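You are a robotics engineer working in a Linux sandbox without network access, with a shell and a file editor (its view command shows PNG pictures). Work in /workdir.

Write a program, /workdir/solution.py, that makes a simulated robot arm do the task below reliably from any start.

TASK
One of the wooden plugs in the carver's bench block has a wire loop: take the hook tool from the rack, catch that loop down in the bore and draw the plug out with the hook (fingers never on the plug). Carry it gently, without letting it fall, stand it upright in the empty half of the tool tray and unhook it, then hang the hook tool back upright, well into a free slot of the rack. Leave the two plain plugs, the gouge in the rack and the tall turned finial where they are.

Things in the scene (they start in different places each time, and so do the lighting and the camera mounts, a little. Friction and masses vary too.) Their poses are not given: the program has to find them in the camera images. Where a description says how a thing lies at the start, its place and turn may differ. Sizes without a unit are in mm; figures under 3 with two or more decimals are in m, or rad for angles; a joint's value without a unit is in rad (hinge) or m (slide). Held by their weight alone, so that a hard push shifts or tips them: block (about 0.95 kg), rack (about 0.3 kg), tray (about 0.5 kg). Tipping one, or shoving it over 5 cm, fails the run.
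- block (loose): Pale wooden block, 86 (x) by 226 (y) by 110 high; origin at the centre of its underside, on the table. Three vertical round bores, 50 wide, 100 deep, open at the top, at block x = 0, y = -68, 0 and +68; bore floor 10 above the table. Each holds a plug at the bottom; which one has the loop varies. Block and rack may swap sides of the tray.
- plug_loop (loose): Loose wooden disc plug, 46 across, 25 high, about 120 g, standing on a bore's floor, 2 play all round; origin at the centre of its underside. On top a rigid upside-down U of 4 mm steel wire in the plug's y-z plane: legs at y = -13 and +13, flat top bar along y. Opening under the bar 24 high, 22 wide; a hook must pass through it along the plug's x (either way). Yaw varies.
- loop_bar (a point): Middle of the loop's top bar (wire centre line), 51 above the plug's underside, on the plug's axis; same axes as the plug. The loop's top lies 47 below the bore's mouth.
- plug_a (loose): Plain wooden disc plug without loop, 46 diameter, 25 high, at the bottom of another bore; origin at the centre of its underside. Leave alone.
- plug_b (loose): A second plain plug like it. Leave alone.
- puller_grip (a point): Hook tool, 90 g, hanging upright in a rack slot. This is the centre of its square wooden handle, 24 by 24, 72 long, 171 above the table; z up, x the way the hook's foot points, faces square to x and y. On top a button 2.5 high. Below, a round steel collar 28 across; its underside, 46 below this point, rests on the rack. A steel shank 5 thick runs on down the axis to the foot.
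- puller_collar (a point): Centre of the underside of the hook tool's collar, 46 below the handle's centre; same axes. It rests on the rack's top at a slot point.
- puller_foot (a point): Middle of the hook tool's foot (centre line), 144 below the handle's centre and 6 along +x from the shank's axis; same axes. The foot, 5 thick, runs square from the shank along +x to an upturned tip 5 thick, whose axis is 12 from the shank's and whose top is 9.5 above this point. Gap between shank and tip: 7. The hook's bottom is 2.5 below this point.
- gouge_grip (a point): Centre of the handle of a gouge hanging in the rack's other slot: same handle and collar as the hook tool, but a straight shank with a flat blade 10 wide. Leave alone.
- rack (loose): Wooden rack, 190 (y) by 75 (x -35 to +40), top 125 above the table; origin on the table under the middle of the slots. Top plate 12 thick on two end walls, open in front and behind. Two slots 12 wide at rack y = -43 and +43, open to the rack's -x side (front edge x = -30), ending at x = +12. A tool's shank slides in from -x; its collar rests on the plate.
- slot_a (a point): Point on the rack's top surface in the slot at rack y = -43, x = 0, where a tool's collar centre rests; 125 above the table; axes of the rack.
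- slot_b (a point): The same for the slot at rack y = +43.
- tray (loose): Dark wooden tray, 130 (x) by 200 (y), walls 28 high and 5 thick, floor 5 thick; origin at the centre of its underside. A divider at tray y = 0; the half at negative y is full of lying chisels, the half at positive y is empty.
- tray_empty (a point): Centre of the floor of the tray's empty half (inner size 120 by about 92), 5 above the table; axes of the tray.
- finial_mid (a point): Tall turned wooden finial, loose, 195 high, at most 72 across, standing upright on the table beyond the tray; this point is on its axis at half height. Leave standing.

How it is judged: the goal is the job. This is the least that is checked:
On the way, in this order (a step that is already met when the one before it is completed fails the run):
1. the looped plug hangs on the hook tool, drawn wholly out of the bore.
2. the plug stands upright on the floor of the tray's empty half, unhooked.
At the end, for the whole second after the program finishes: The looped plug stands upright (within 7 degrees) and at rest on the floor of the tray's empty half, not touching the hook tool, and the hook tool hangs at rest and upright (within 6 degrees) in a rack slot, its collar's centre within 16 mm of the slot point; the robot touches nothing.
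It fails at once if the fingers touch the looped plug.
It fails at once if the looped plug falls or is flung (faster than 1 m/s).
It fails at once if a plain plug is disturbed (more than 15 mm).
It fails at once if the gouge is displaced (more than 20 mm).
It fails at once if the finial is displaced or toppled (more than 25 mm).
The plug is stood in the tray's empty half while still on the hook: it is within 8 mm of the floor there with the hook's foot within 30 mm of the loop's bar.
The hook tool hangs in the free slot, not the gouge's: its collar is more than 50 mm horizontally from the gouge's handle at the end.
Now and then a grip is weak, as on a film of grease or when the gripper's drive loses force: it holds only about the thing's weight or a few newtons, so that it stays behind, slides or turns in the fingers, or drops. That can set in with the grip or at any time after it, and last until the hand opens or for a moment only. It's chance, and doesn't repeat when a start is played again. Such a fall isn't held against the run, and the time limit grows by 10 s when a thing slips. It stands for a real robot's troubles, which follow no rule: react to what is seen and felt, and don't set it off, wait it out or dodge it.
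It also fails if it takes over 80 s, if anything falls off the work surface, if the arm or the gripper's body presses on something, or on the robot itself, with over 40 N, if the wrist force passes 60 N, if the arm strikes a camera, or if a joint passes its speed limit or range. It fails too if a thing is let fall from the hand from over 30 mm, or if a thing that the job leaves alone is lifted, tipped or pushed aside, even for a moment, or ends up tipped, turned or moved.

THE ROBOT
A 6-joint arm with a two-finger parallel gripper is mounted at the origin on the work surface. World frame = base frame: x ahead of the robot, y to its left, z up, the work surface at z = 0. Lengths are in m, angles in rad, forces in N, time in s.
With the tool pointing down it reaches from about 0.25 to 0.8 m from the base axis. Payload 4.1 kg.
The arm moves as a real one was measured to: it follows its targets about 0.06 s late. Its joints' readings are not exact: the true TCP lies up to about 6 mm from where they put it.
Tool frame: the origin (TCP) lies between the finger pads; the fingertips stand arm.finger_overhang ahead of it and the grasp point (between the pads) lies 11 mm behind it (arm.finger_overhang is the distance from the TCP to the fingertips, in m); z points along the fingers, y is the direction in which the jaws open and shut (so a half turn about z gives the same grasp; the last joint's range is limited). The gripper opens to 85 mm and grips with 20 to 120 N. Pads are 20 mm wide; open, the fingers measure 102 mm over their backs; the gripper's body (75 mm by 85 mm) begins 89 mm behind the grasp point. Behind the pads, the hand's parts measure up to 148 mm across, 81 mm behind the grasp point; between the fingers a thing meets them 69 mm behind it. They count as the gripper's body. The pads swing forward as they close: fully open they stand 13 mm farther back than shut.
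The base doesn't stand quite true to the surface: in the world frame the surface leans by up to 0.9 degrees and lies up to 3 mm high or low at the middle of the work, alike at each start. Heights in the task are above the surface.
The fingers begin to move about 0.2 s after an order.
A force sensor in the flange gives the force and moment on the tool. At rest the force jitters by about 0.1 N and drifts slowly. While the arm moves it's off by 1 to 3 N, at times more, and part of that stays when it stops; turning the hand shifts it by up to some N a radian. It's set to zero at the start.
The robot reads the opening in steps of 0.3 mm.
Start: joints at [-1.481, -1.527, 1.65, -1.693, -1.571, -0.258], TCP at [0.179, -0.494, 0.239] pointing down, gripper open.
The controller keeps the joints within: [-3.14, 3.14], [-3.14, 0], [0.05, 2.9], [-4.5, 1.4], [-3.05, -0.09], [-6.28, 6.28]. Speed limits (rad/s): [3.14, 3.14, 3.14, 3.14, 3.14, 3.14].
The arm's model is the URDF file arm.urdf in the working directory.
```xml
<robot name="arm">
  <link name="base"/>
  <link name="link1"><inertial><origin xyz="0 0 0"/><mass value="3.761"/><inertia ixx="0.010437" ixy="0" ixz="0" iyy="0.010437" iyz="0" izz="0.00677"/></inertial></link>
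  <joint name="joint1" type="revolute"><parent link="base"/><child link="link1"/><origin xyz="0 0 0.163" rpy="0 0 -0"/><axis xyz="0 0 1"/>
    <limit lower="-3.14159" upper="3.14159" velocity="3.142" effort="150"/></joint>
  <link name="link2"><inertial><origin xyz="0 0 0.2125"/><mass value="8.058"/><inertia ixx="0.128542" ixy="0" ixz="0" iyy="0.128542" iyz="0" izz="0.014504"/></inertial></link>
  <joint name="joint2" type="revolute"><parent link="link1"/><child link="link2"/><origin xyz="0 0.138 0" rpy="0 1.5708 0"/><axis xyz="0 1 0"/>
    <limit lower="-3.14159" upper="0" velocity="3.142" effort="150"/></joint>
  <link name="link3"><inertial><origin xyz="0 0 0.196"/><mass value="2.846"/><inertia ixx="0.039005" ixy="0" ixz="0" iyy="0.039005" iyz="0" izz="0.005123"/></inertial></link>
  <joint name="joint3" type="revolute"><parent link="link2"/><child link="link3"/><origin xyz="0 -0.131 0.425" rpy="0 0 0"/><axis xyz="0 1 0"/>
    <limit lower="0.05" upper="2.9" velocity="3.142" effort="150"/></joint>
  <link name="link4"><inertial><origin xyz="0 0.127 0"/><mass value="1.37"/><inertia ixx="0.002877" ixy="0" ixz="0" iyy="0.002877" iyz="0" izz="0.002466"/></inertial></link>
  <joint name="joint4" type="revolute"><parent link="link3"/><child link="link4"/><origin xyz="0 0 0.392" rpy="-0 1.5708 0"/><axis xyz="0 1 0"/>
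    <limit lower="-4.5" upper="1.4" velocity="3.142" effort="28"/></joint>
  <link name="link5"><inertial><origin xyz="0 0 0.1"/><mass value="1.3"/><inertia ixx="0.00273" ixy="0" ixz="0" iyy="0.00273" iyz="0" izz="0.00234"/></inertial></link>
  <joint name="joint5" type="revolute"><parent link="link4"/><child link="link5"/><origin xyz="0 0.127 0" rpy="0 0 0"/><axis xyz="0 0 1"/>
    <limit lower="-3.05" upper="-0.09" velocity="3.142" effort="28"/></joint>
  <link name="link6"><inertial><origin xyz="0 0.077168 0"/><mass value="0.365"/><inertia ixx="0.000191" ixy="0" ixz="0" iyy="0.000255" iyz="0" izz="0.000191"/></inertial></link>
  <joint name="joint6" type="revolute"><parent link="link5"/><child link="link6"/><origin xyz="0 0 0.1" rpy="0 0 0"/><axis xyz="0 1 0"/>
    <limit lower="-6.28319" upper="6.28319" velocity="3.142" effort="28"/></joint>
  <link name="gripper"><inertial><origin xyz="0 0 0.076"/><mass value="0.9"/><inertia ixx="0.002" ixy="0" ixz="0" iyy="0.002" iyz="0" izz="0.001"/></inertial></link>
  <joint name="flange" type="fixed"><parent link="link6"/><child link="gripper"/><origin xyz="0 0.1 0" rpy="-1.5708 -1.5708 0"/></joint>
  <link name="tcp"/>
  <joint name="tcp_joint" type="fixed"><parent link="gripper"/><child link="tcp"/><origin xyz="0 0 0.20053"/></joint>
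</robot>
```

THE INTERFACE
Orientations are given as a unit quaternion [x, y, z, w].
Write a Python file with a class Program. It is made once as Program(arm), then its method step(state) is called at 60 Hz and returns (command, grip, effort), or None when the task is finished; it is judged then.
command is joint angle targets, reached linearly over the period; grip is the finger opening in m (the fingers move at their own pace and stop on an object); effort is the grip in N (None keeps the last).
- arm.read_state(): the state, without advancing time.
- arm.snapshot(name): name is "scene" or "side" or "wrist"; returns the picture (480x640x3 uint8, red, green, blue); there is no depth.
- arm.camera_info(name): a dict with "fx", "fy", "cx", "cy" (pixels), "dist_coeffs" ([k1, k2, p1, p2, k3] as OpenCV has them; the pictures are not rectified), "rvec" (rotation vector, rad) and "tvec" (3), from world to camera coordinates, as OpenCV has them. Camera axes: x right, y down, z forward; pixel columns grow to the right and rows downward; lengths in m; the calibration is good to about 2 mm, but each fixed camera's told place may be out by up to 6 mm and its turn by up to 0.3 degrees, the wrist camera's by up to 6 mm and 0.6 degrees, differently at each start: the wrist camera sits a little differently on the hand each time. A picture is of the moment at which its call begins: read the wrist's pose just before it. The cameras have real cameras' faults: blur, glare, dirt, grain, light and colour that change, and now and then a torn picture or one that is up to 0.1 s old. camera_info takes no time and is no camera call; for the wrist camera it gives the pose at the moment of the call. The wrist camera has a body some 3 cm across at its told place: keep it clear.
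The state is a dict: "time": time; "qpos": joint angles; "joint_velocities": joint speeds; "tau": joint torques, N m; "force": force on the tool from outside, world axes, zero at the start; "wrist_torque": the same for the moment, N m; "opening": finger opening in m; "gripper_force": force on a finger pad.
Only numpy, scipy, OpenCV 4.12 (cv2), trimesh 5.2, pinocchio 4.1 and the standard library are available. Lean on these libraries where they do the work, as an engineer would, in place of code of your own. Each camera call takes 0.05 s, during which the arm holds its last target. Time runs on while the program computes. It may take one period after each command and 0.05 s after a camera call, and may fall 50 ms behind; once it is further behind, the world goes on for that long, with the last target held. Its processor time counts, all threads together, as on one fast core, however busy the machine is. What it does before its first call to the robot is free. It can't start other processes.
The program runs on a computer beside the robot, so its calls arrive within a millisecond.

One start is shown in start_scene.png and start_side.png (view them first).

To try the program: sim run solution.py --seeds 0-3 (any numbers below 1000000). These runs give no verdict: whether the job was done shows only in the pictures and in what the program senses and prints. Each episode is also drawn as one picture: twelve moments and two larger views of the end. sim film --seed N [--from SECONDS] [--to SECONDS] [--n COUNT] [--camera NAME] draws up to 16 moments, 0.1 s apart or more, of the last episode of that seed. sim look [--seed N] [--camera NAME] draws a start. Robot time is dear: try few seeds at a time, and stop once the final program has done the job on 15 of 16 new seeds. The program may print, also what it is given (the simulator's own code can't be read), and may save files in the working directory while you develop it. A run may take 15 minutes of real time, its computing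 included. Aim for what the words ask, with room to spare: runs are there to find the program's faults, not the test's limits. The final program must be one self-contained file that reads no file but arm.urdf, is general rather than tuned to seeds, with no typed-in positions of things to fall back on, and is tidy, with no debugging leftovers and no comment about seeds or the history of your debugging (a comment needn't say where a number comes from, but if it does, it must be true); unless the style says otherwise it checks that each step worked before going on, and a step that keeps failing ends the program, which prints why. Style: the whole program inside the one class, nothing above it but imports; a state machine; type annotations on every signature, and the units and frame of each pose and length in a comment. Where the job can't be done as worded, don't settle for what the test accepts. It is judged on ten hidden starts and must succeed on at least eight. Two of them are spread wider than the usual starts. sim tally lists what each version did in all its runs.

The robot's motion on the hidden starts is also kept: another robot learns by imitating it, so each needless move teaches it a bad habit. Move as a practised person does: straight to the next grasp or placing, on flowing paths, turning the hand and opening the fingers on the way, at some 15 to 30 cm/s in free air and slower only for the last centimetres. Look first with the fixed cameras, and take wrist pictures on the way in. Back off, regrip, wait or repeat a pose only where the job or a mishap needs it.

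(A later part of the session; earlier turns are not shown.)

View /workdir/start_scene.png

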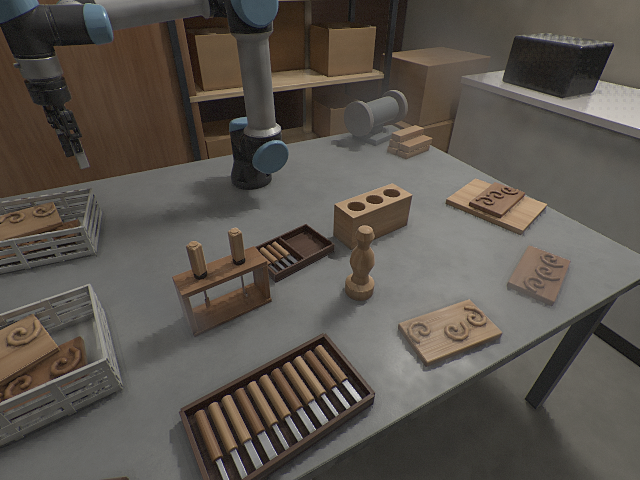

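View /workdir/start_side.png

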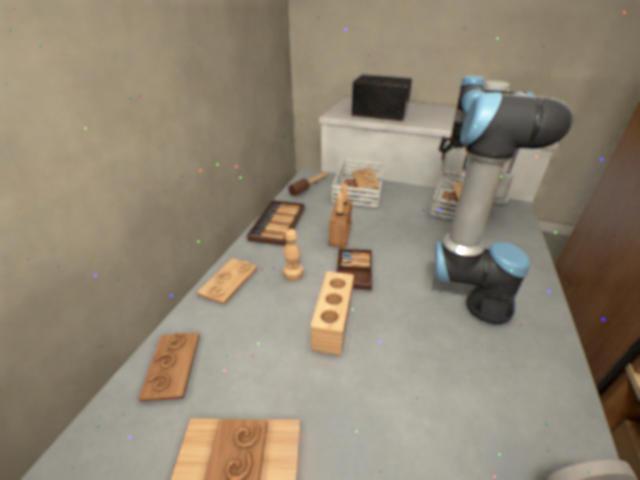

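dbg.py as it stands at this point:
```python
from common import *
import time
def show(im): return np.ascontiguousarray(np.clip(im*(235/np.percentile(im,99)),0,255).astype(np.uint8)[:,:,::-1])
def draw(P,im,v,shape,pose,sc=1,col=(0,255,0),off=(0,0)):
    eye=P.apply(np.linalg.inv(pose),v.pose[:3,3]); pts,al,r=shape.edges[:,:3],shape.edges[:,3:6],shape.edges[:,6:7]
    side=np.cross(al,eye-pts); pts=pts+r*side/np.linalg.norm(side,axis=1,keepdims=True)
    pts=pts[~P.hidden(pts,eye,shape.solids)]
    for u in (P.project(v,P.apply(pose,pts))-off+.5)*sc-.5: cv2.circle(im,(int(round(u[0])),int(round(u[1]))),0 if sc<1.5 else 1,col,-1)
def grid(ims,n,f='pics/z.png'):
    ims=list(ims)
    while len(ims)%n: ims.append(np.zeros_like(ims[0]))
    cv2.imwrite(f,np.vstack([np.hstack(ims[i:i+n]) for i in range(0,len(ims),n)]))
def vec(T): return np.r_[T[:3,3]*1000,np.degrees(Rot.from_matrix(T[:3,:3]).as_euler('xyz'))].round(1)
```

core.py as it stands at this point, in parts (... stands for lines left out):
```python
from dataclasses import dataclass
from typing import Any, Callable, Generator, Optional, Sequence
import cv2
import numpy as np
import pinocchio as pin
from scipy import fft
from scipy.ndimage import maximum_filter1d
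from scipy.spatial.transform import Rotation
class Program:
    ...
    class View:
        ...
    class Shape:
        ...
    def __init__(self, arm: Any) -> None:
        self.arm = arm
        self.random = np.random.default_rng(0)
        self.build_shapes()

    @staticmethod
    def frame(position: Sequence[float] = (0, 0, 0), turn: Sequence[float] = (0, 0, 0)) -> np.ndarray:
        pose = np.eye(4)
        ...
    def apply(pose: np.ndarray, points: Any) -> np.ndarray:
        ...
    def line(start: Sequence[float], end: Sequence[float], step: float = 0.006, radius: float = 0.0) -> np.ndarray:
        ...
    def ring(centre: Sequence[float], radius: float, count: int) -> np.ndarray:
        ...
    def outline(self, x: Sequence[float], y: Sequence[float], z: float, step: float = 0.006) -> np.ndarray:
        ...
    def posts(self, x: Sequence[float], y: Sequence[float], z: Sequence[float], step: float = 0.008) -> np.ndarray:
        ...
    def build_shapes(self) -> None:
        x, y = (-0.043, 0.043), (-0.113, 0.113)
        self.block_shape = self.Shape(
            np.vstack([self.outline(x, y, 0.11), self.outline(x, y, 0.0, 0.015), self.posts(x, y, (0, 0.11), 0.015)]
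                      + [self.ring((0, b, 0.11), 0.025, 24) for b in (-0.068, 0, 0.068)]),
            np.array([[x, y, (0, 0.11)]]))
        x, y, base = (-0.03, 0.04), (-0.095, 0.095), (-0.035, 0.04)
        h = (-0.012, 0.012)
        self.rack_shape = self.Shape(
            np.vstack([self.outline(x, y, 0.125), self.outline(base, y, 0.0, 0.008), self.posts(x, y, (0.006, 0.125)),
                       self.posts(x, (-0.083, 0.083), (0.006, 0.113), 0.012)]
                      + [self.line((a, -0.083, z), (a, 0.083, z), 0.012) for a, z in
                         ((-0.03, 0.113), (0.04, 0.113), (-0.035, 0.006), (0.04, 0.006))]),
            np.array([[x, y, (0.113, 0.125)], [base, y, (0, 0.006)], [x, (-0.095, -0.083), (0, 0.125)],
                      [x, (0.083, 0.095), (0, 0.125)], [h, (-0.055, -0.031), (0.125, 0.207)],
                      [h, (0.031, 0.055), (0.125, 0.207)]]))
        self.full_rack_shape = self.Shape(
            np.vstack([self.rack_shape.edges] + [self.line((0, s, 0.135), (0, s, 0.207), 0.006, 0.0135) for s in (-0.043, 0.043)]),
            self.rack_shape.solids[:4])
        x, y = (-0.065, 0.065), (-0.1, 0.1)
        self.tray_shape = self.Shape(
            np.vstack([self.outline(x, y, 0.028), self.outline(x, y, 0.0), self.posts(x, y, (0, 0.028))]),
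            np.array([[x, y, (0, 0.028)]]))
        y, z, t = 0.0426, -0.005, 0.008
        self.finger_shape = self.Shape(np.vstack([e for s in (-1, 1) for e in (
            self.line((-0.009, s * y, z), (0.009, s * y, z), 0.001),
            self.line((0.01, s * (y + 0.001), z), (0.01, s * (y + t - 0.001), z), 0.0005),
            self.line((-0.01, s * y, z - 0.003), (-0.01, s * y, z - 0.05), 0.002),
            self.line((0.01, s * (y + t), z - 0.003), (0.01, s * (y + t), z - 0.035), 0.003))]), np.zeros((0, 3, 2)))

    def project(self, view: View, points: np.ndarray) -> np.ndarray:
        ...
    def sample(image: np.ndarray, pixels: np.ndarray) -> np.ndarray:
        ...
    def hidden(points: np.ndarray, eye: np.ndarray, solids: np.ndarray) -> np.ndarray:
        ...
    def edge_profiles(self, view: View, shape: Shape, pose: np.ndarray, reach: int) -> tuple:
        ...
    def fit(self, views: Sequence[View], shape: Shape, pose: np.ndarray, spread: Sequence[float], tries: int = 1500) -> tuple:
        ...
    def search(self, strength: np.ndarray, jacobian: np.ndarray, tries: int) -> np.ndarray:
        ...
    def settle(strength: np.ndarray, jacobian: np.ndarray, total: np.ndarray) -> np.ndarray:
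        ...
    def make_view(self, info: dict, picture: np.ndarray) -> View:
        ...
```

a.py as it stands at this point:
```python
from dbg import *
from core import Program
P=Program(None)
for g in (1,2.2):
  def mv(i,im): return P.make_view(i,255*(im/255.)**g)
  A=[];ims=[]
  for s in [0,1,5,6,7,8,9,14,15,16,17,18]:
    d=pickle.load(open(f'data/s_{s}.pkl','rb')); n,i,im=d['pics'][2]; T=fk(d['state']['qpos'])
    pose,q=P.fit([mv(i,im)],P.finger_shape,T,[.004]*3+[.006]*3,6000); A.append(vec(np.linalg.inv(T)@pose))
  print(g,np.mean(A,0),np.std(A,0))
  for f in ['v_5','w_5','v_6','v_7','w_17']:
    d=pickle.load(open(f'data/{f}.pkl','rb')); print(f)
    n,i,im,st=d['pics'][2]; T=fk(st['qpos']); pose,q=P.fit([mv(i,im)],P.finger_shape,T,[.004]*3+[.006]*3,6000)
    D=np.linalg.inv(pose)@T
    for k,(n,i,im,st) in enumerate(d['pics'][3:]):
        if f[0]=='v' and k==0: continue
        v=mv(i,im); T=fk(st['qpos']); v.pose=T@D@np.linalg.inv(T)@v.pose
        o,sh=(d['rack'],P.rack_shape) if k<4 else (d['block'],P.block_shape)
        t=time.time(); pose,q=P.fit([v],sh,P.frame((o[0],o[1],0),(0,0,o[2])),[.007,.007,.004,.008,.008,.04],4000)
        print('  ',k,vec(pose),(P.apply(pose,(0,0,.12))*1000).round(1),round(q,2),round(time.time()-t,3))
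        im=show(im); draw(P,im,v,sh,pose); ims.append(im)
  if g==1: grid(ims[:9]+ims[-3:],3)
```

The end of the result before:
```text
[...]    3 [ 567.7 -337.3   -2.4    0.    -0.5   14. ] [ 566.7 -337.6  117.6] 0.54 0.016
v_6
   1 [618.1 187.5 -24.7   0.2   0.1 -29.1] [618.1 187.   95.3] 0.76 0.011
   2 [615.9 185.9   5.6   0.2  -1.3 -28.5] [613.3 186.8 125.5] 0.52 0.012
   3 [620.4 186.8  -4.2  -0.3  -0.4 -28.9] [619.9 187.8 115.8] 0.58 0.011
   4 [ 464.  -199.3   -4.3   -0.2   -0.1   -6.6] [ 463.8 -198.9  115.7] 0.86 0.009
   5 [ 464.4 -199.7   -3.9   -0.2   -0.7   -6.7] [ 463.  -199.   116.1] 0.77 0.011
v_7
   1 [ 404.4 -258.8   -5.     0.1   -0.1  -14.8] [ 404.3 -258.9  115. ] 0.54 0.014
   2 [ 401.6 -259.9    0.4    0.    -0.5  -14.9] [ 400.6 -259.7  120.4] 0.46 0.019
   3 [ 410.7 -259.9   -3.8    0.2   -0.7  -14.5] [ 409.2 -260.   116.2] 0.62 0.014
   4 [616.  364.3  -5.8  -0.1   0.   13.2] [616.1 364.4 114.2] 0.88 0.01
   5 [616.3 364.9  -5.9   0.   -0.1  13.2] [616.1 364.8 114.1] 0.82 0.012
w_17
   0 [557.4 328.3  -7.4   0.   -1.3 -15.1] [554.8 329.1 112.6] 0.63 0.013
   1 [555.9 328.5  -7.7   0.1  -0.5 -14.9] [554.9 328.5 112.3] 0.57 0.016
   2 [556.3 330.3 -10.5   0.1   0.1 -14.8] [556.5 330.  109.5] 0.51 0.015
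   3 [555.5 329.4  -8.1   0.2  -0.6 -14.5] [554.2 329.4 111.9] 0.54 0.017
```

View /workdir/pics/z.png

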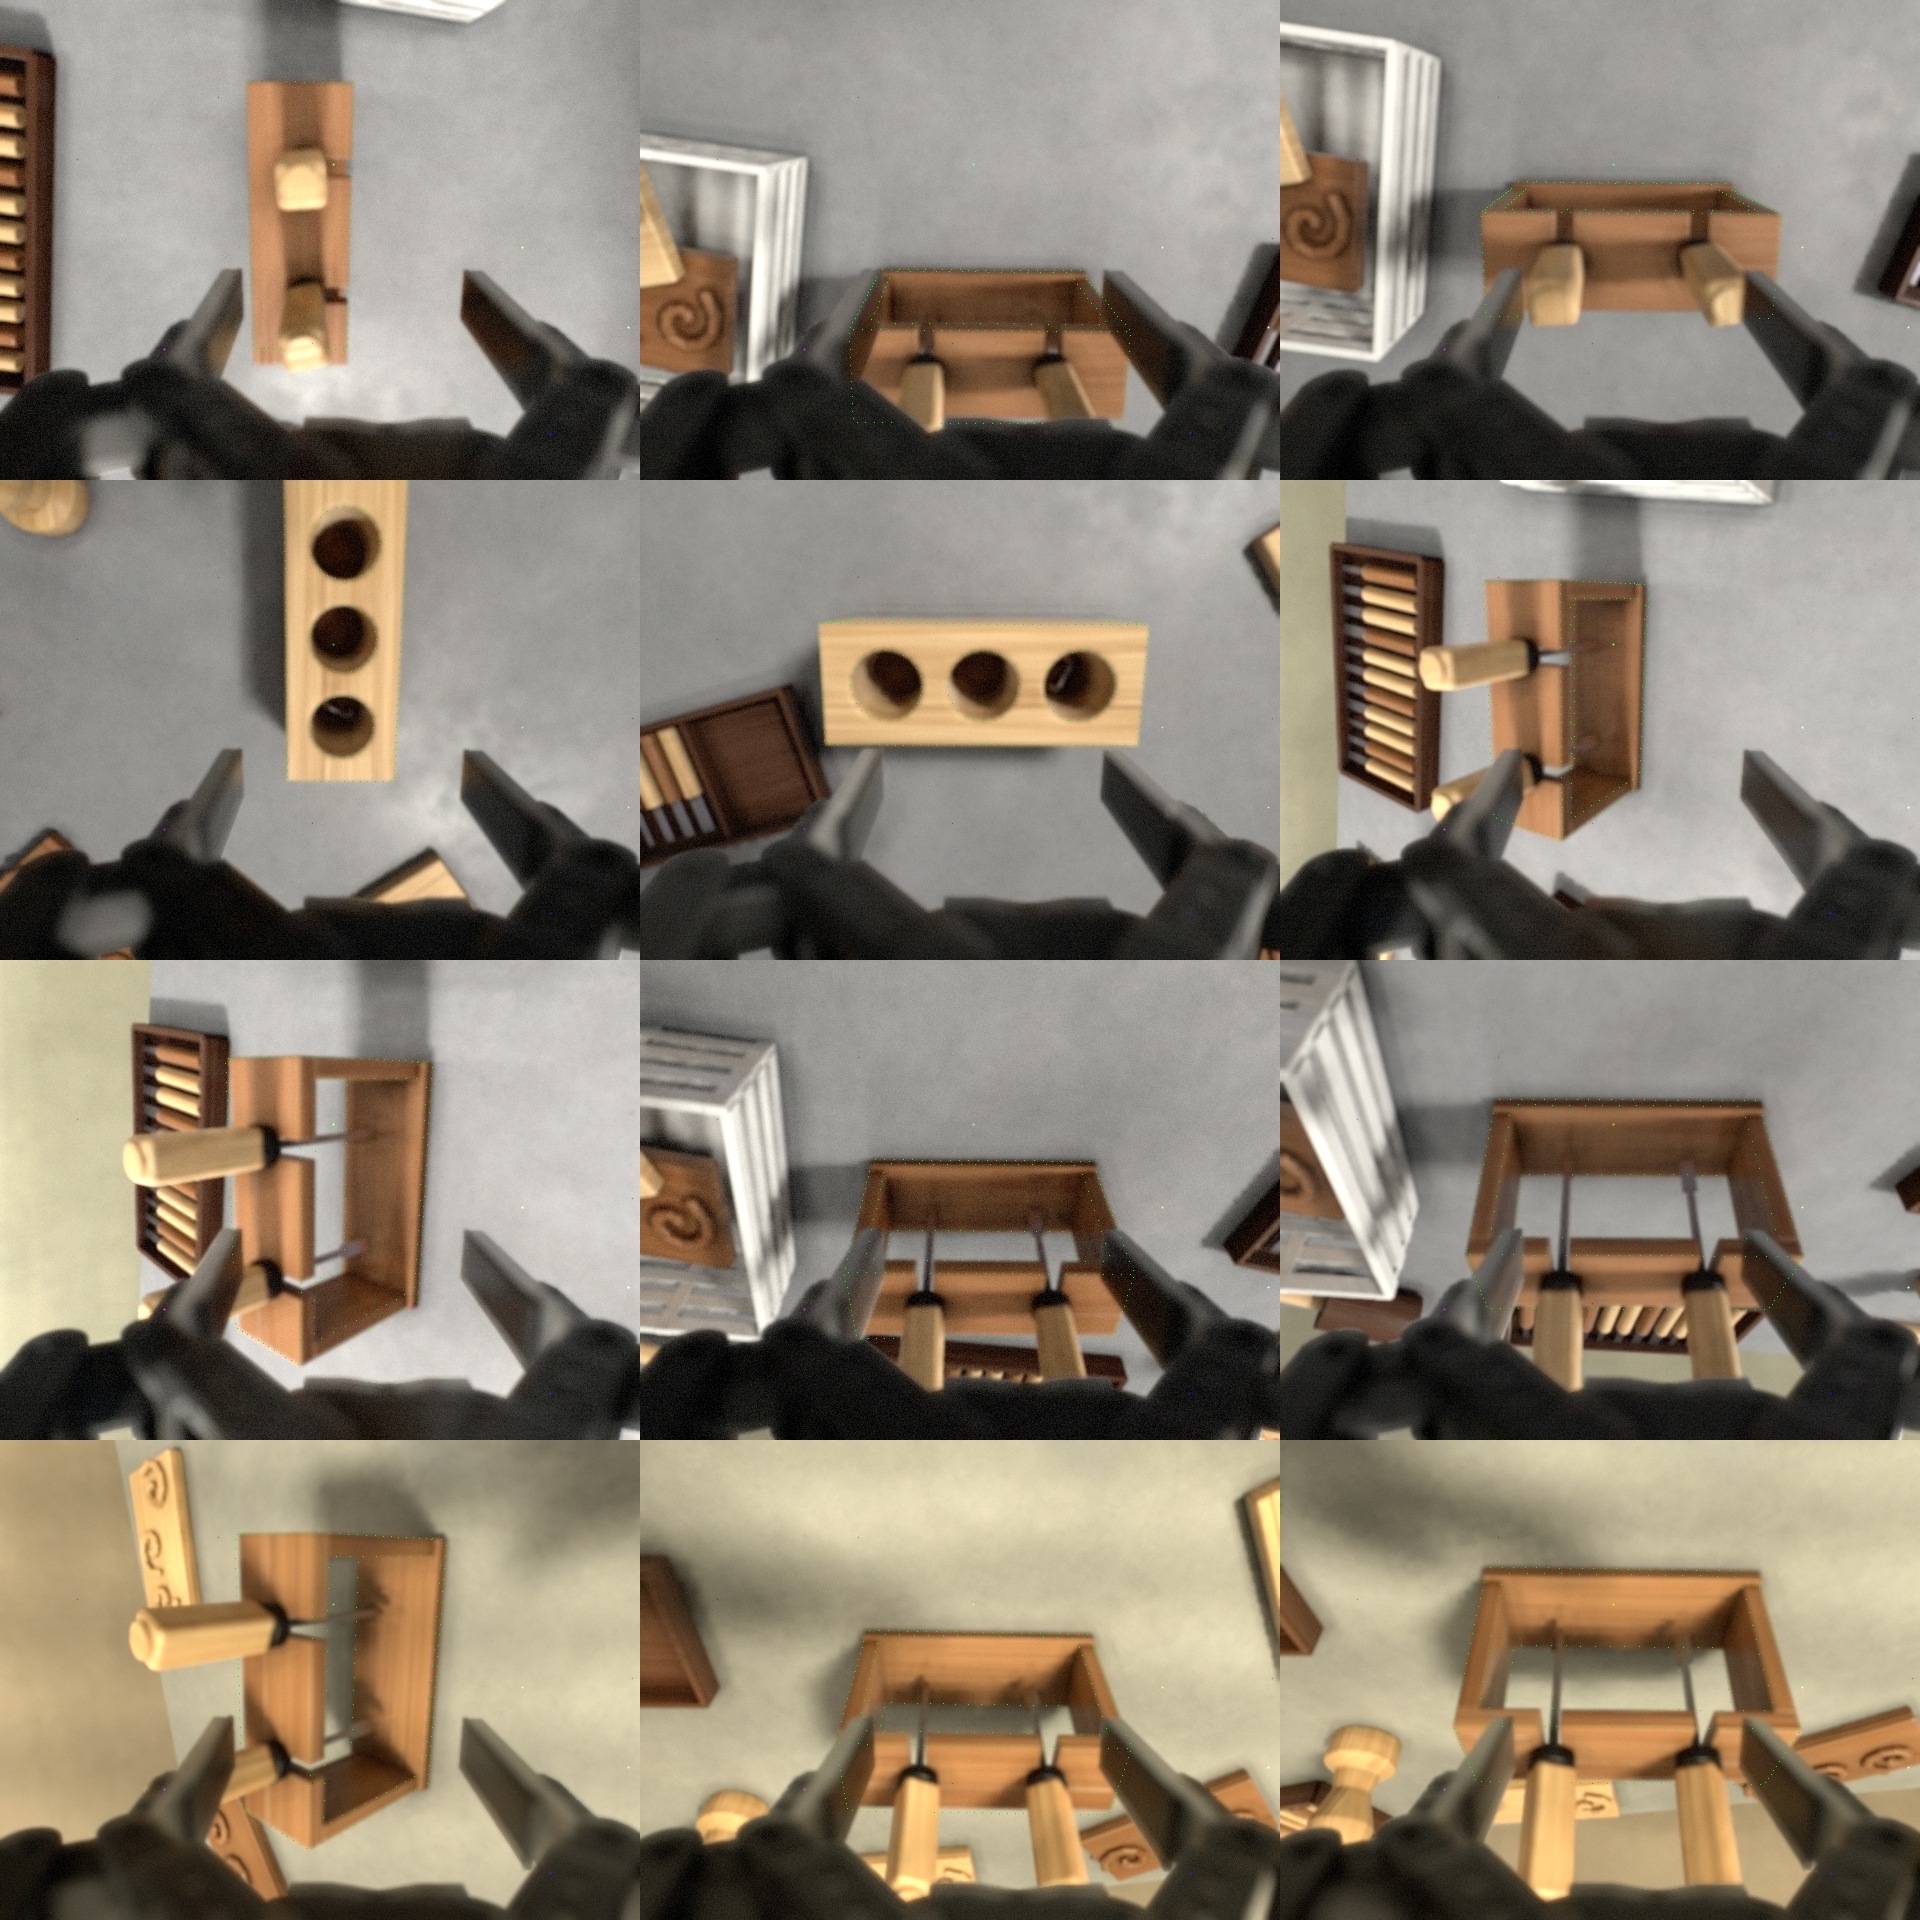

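```bash
cd /workdir; cat > a.py <<'E'
from dbg import *
from core import Program
P=Program(None)
mv=P.make_view
V=[];I=[]
for f in ['v_5','w_5']:
    d=pickle.load(open(f'data/{f}.pkl','rb'))
    n,i,im,st=d['pics'][2]; T=fk(st['qpos']); pose,q=P.fit([mv(i,im)],P.finger_shape,T,[.004]*3+[.006]*3,6000)
    D=np.linalg.inv(pose)@T
    for k,(n,i,im,st) in enumerate(d['pics'][3:7]):
        if f[0]=='v' and k==0: continue
        v=mv(i,im); T=fk(st['qpos']); v.pose=T@D@np.linalg.inv(T)@v.pose; V.append(v); I.append(im)
pose,q=P.fit(V,P.rack_shape,P.frame((.568,-.337,-.003),(0,0,.241)),[.003,.003,.003,.008,.008,.02],2000); print(vec(pose),q)
ims=[]
for k in (0,2,4,6):
    c=P.project(V[k],P.apply(pose,(0,0,.08))).astype(int)-(160,160)
    im=cv2.resize(show(I[k])[c[1]:c[1]+320,c[0]:c[0]+320],None,fx=3,fy=3,interpolation=cv2.INTER_CUBIC); draw(P,im,V[k],P.rack_shape,pose,3,off=c); ims.append(im)
grid(ims,2)
E
python3 a.py
```

View /workdir/pics/z.png

```text
[ 569.8 -337.    -2.8    0.    -1.    13.9] 0.5294403433799744
```

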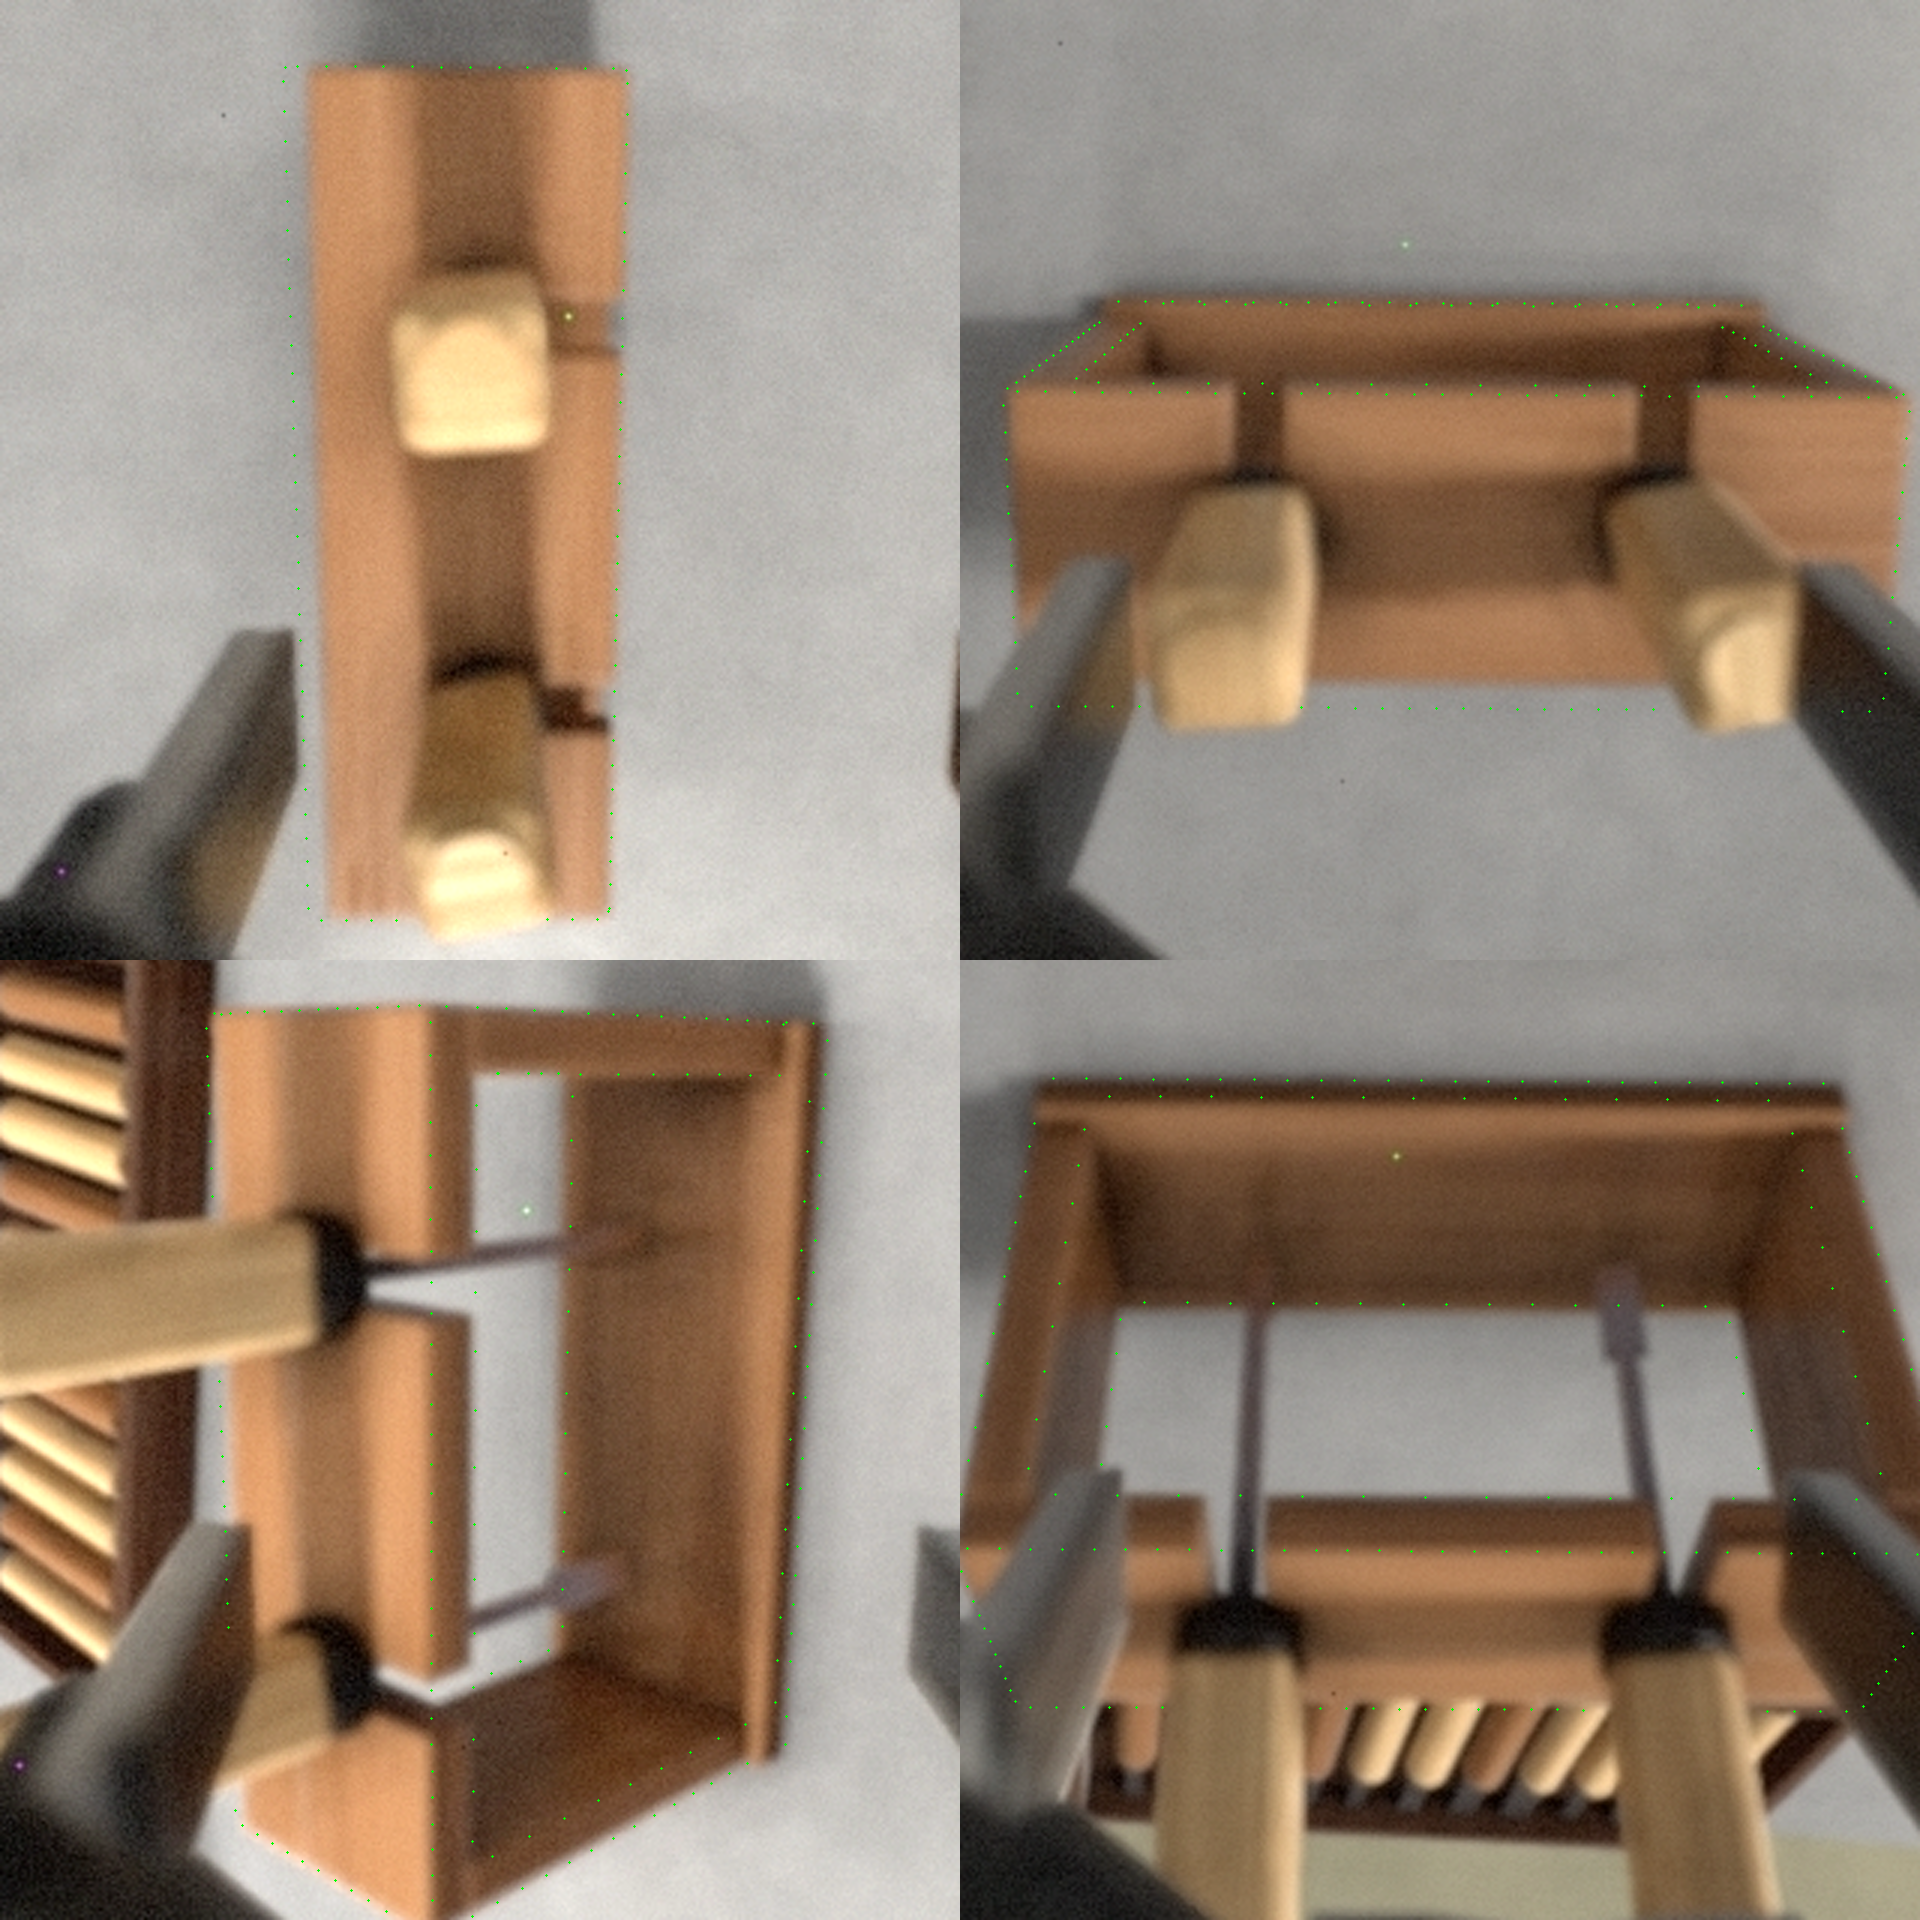

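```bash
cd /workdir; python3 - <<'E'
s=open('core.py').read()
s=s.replace("x, y, base = (-0.03, 0.04)","x, y, base = (-0.03, 0.035)").replace("(0.04, 0.113)","(0.035, 0.113)")
s+='''
    CELL = 0.004
    CORNER = (0.15, -0.64)
    GRID = (320, 192)

    def level_map(self, view: View, image: np.ndarray, height: float) -> np.ndarray:
        rows, columns = self.GRID
        x, y = np.meshgrid(np.arange(1.5, columns, 4), np.arange(1.5, rows, 4))
        points = np.dstack([self.CORNER[0] + self.CELL * x, self.CORNER[1] + self.CELL * y, np.full_like(x, height)])
        return self.sample(image, cv2.resize(self.project(view, points), (columns, rows)))

    def edge_directions(self, view: View, height: float) -> np.ndarray:
        logs = np.log(self.level_map(view, view.image, height) + 0.12)
        flat = np.dstack([logs.mean(2), 2 * (logs[..., 0] - logs[..., 2])])
        slope = cv2.Sobel(flat, -1, 1, 0, scale=1 / 8) + 1j * cv2.Sobel(flat, -1, 0, 1, scale=1 / 8)
        doubled = (slope ** 2).sum(2)
        smooth = cv2.GaussianBlur(np.dstack([doubled.real, doubled.imag, (abs(slope) ** 2).sum(2)]), (0, 0), 0.9)
        energy = smooth[..., 2] + 0.7 * cv2.blur(smooth[..., 2], (7, 7)) + 6e-4
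        return (smooth[..., 0] + 1j * smooth[..., 1]) / energy

    def candidates(self, views: Sequence[View], edges: np.ndarray, count: int) -> list:
        heights = np.unique(edges[:, 2].round(4))
        spectra = [fft.fft2(sum(self.edge_directions(v, z) for v in views)) for z in heights]
        yaws = np.radians(np.arange(-90, 90, 5))
        scores = []
        for yaw in yaws:
            total = 0
            for z, spectrum in zip(heights, spectra):
                part = edges[abs(edges[:, 2] - z) < 1e-4]
                place = (part[:, 0] + 1j * part[:, 1]) * np.exp(1j * yaw) / self.CELL
                stencil = np.zeros(self.GRID, np.complex64)
                np.add.at(stencil, (place.imag.round().astype(int), place.real.round().astype(int)),
                          -((part[:, 3] + 1j * part[:, 4]) * np.exp(1j * yaw)) ** 2)
                total = total + spectrum * fft.fft2(stencil).conj()
            scores.append(fft.ifft2(total).real)
        scores = np.array(scores)
        scores[:, self.out_of_reach] = -np.inf
        poses = []
        for _ in range(count):
            k, row, column = np.unravel_index(scores.argmax(), scores.shape)
            poses.append(self.frame((*np.add(self.CORNER, (self.CELL * column, self.CELL * row)), 0), (0, 0, yaws[k])))
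            scores[max(k - 3, 0):k + 4, max(row - 5, 0):row + 6, max(column - 5, 0):column + 6] = -np.inf
        return poses
'''
s=s.replace("        self.build_shapes()\n","""        self.build_shapes()
        row, column = np.indices(self.GRID)
        self.cells = np.dstack([column, row]) * self.CELL + self.CORNER
        self.out_of_reach = abs(np.linalg.norm(self.cells, axis=2) - 0.55) > 0.28
""",1)
open('core.py','w').write(s)
E
cat > a.py <<'E'
from dbg import *
from core import Program
P=Program(None); ims=[]
h=(-.012,.012)
flat={'block':P.block_shape.edges[P.block_shape.edges[:,2]>.109],
 'rack':np.vstack([P.outline((-.03,.035),(-.095,.095),.125,.004),P.outline((-.035,.04),(-.095,.095),.003,.004)]+[P.outline(h,(y-.012,y+.012),.207,.002) for y in (-.043,.043)]),
 'tray':np.vstack([P.outline((-.065,.065),(-.1,.1),.028,.004),P.line((-.06,0,.028),(.06,0,.028),.004)])}
for s in [0,1,5,6,7,8,9,14,15,16,17,18]:
    d=pickle.load(open(f'data/s_{s}.pkl','rb')); V=[P.make_view(p[1],p[2]) for p in d['pics'][:2]]
    im=cv2.resize(show(d['pics'][0][2]),None,fx=1.25,fy=1.25)
    for n,sh in (('block',P.block_shape),('rack',P.full_rack_shape),('tray',P.tray_shape)):
        t=time.time(); C=P.candidates(V,flat[n],6); t1=time.time()-t
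        F=[P.fit(V,sh,c,[.008,.008,.002,0,0,.06],300) for c in C]; k=np.argmax([f[1] for f in F])
        print(s,n,vec(F[k][0])[[0,1,2,5]],k,[(round(f[1],2),int(1000*np.linalg.norm(f[0][:3,3]-F[k][0][:3,3]))) for f in F],round(t1,2),round(time.time()-t,2))
        draw(P,im,V[0],sh,F[k][0],1.25)
    ims.append(im[150:460,130:620])
grid(ims,4)
E
python3 a.py
```

View /workdir/pics/z.png

```text
0 block [ 570.5 -309.6    4.7    8.9] 0 [(0.69, 0), (0.52, 68), (0.57, 21), (0.5, 68), (0.42, 137), (0.47, 89)] 0.09 0.17
0 rack [623.2 223.7   1.2 -22.4] 4 [(0.64, 0), (0.35, 501), (0.4, 555), (0.36, 519), (0.65, 0), (0.64, 0)] 0.21 0.33
0 tray [439.6 104.1   0.5  12.1] 3 [(0.68, 0), (0.67, 0), (0.42, 476), (0.68, 0), (0.31, 339), (0.29, 360)] 0.11 0.21
1 block [546.9 272.4  -4.5  -3.7] 0 [(0.72, 0), (0.48, 67), (0.49, 67), (0.72, 0), (0.36, 137), (0.32, 507)] 0.12 0.24
1 rack [ 421.8 -231.7   -4.8   28.8] 1 [(0.67, 0), (0.68, 0), (0.67, 0), (0.29, 72), (0.27, 368), (0.24, 68)] 0.25 0.36
1 tray [469.8   5.4  -5.   -6.1] 2 [(0.56, 0), (0.49, 29), (0.56, 0), (0.4, 246), (0.42, 295), (0.32, 265)] 0.06 0.11
5 block [485.9 278.4  -4.1 -18. ] 3 [(0.72, 0), (0.47, 68), (0.49, 67), (0.72, 0), (0.38, 105), (0.36, 513)] 0.1 0.18
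5 rack [ 567.9 -343.7    3.    13.7] 2 [(0.68, 0), (0.68, 0), (0.69, 0), (0.52, 62), (0.48, 49), (0.5, 78)] 0.19 0.31
5 tray [509.7   2.6  -3.8  -1.5] 1 [(0.67, 0), (0.69, 0), (0.68, 0), (0.52, 41), (0.45, 81), (0.46, 95)] 0.08 0.15
6 block [ 463.8 -202.2   -2.1   -6.7] 0 [(0.74, 0), (0.5, 68), (0.51, 68), (0.4, 136), (0.74, 0), (0.73, 0)] 0.09 0.17
6 rack [621.1 186.1  -0.1 -29.4] 1 [(0.61, 0), (0.62, 0), (0.41, 403), (0.39, 371), (0.44, 435), (0.61, 0)] 0.2 0.32
6 tray [414.  101.2  -4.4 -17.1] 0 [(0.57, 0), (0.51, 325), (0.42, 281), (0.46, 301), (0.53, 25), (0.33, 734)] 0.09 0.17
7 block [617.6 366.1   0.6  12.8] 0 [(0.69, 0), (0.47, 67), (0.47, 67), (0.38, 136), (0.39, 102), (0.28, 134)] 0.08 0.17
7 rack [ 409.4 -259.1    2.9  -14.2] 3 [(0.62, 0), (0.3, 73), (0.35, 680), (0.63, 0), (0.34, 645), (0.32, 71)] 0.2 0.31
7 tray [571.2 -35.    0.8  -8.9] 0 [(0.59, 0), (0.58, 0), (0.58, 0), (0.41, 37), (0.35, 95), (0.5, 572)] 0.08 0.17
8 block [ 466.6 -339.    -6.2   -5.2] 0 [(0.67, 0), (0.44, 68), (0.46, 68), (0.32, 134), (0.67, 0), (0.31, 635)] 0.11 0.23
8 rack [449.3 325.9 -13.8  14.7] 0 [(0.68, 0), (0.44, 53), (0.34, 56), (0.54, 4), (0.32, 82), (0.38, 935)] 0.16 0.26
8 tray [546.8 -52.6  -8.6 -11. ] 3 [(0.6, 0), (0.46, 308), (0.5, 278), (0.62, 0), (0.33, 259), (0.46, 250)] 0.09 0.18
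9 block [620.3 190.6  -1.1  16. ] 0 [(0.66, 0), (0.46, 66), (0.46, 62), (0.65, 0), (0.45, 81), (0.35, 135)] 0.08 0.16
9 rack [ 441.8 -384.4    0.8  -18.4] 0 [(0.6, 0), (0.39, 622), (0.59, 0), (0.31, 628), (0.37, 573), (0.38, 613)] 0.19 0.29
9 tray [555.1 -51.   -2.9 -16.2] 0 [(0.62, 0), (0.61, 12), (0.55, 30), (0.6, 11), (0.38, 573), (0.39, 93)] 0.09 0.16
14 block [474.4 369.3  -0.2   8.9] 0 [(0.7, 0), (0.47, 67), (0.48, 66), (0.38, 135), (0.69, 0), (0.7, 0)] 0.08 0.16
14 rack [ 584.3 -176.     2.8   42. ] 0 [(0.7, 0), (0.4, 550), (0.42, 518), (0.42, 572), (0.43, 585), (0.7, 0)] 0.16 0.27
14 tray [437.   48.3  -2.7   5.3] 0 [(0.51, 0), (0.51, 0), (0.39, 669), (0.51, 0), (0.4, 663), (0.38, 97)] 0.08 0.15
15 block [ 508.9 -209.2   -5.7   -5.8] 3 [(0.79, 0), (0.53, 68), (0.51, 67), (0.79, 0), (0.36, 86), (0.79, 0)] 0.07 0.15
15 rack [467.1 266.9  -5.9 -25. ] 0 [(0.67, 0), (0.41, 463), (0.41, 496), (0.32, 418), (0.28, 460), (0.32, 434)] 0.16 0.27
15 tray [600.2  56.8  -7.4   2.5] 1 [(0.6, 0), (0.6, 0), (0.47, 291), (0.32, 686), (0.36, 238), (0.6, 0)] 0.08 0.17
16 block [582.  325.5  -3.2  14.6] 0 [(0.66, 0), (0.47, 65), (0.48, 68), (0.66, 0), (0.32, 133), (0.3, 136)] 0.08 0.17
16 rack [ 420.4 -223.    -5.6   -7. ] 0 [(0.69, 0), (0.38, 563), (0.35, 597), (0.31, 542), (0.33, 598), (0.69, 0)] 0.2 0.32
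16 tray [510.   51.9  -4.5 -12.1] 4 [(0.65, 0), (0.51, 17), (0.48, 90), (0.41, 96), (0.65, 0), (0.49, 41)] 0.08 0.16
17 block [ 570.7 -200.8   -1.4    4.7] 0 [(0.71, 0), (0.49, 68), (0.49, 67), (0.43, 135), (0.71, 0), (0.3, 88)] 0.1 0.18
17 rack [559.9 325.7  -2.6 -15.1] 0 [(0.65, 0), (0.36, 544), (0.37, 516), (0.3, 554), (0.33, 499), (0.27, 288)] 0.22 0.36
17 tray [443.7   9.9  -5.  -13.8] 2 [(0.59, 0), (0.32, 278), (0.6, 0), (0.28, 278), (0.46, 416), (0.35, 366)] 0.11 0.19
18 block [442.3 294.6  -7.3   2.8] 3 [(0.7, 0), (0.46, 67), (0.41, 86), (0.72, 0), (0.36, 696), (0.3, 525)] 0.08 0.18
18 rack [ 458.7 -405.2   -6.7  -47.7] 4 [(0.63, 0), (0.31, 684), (0.21, 703), (0.18, 721), (0.63, 0), (0.29, 484)] 0.19 0.31
18 tray [531.4 -39.6  -7.4  13.5] 0 [(0.66, 0), (0.51, 28), (0.48, 36), (0.66, 0), (0.29, 583), (0.45, 94)] 0.08 0.16
```

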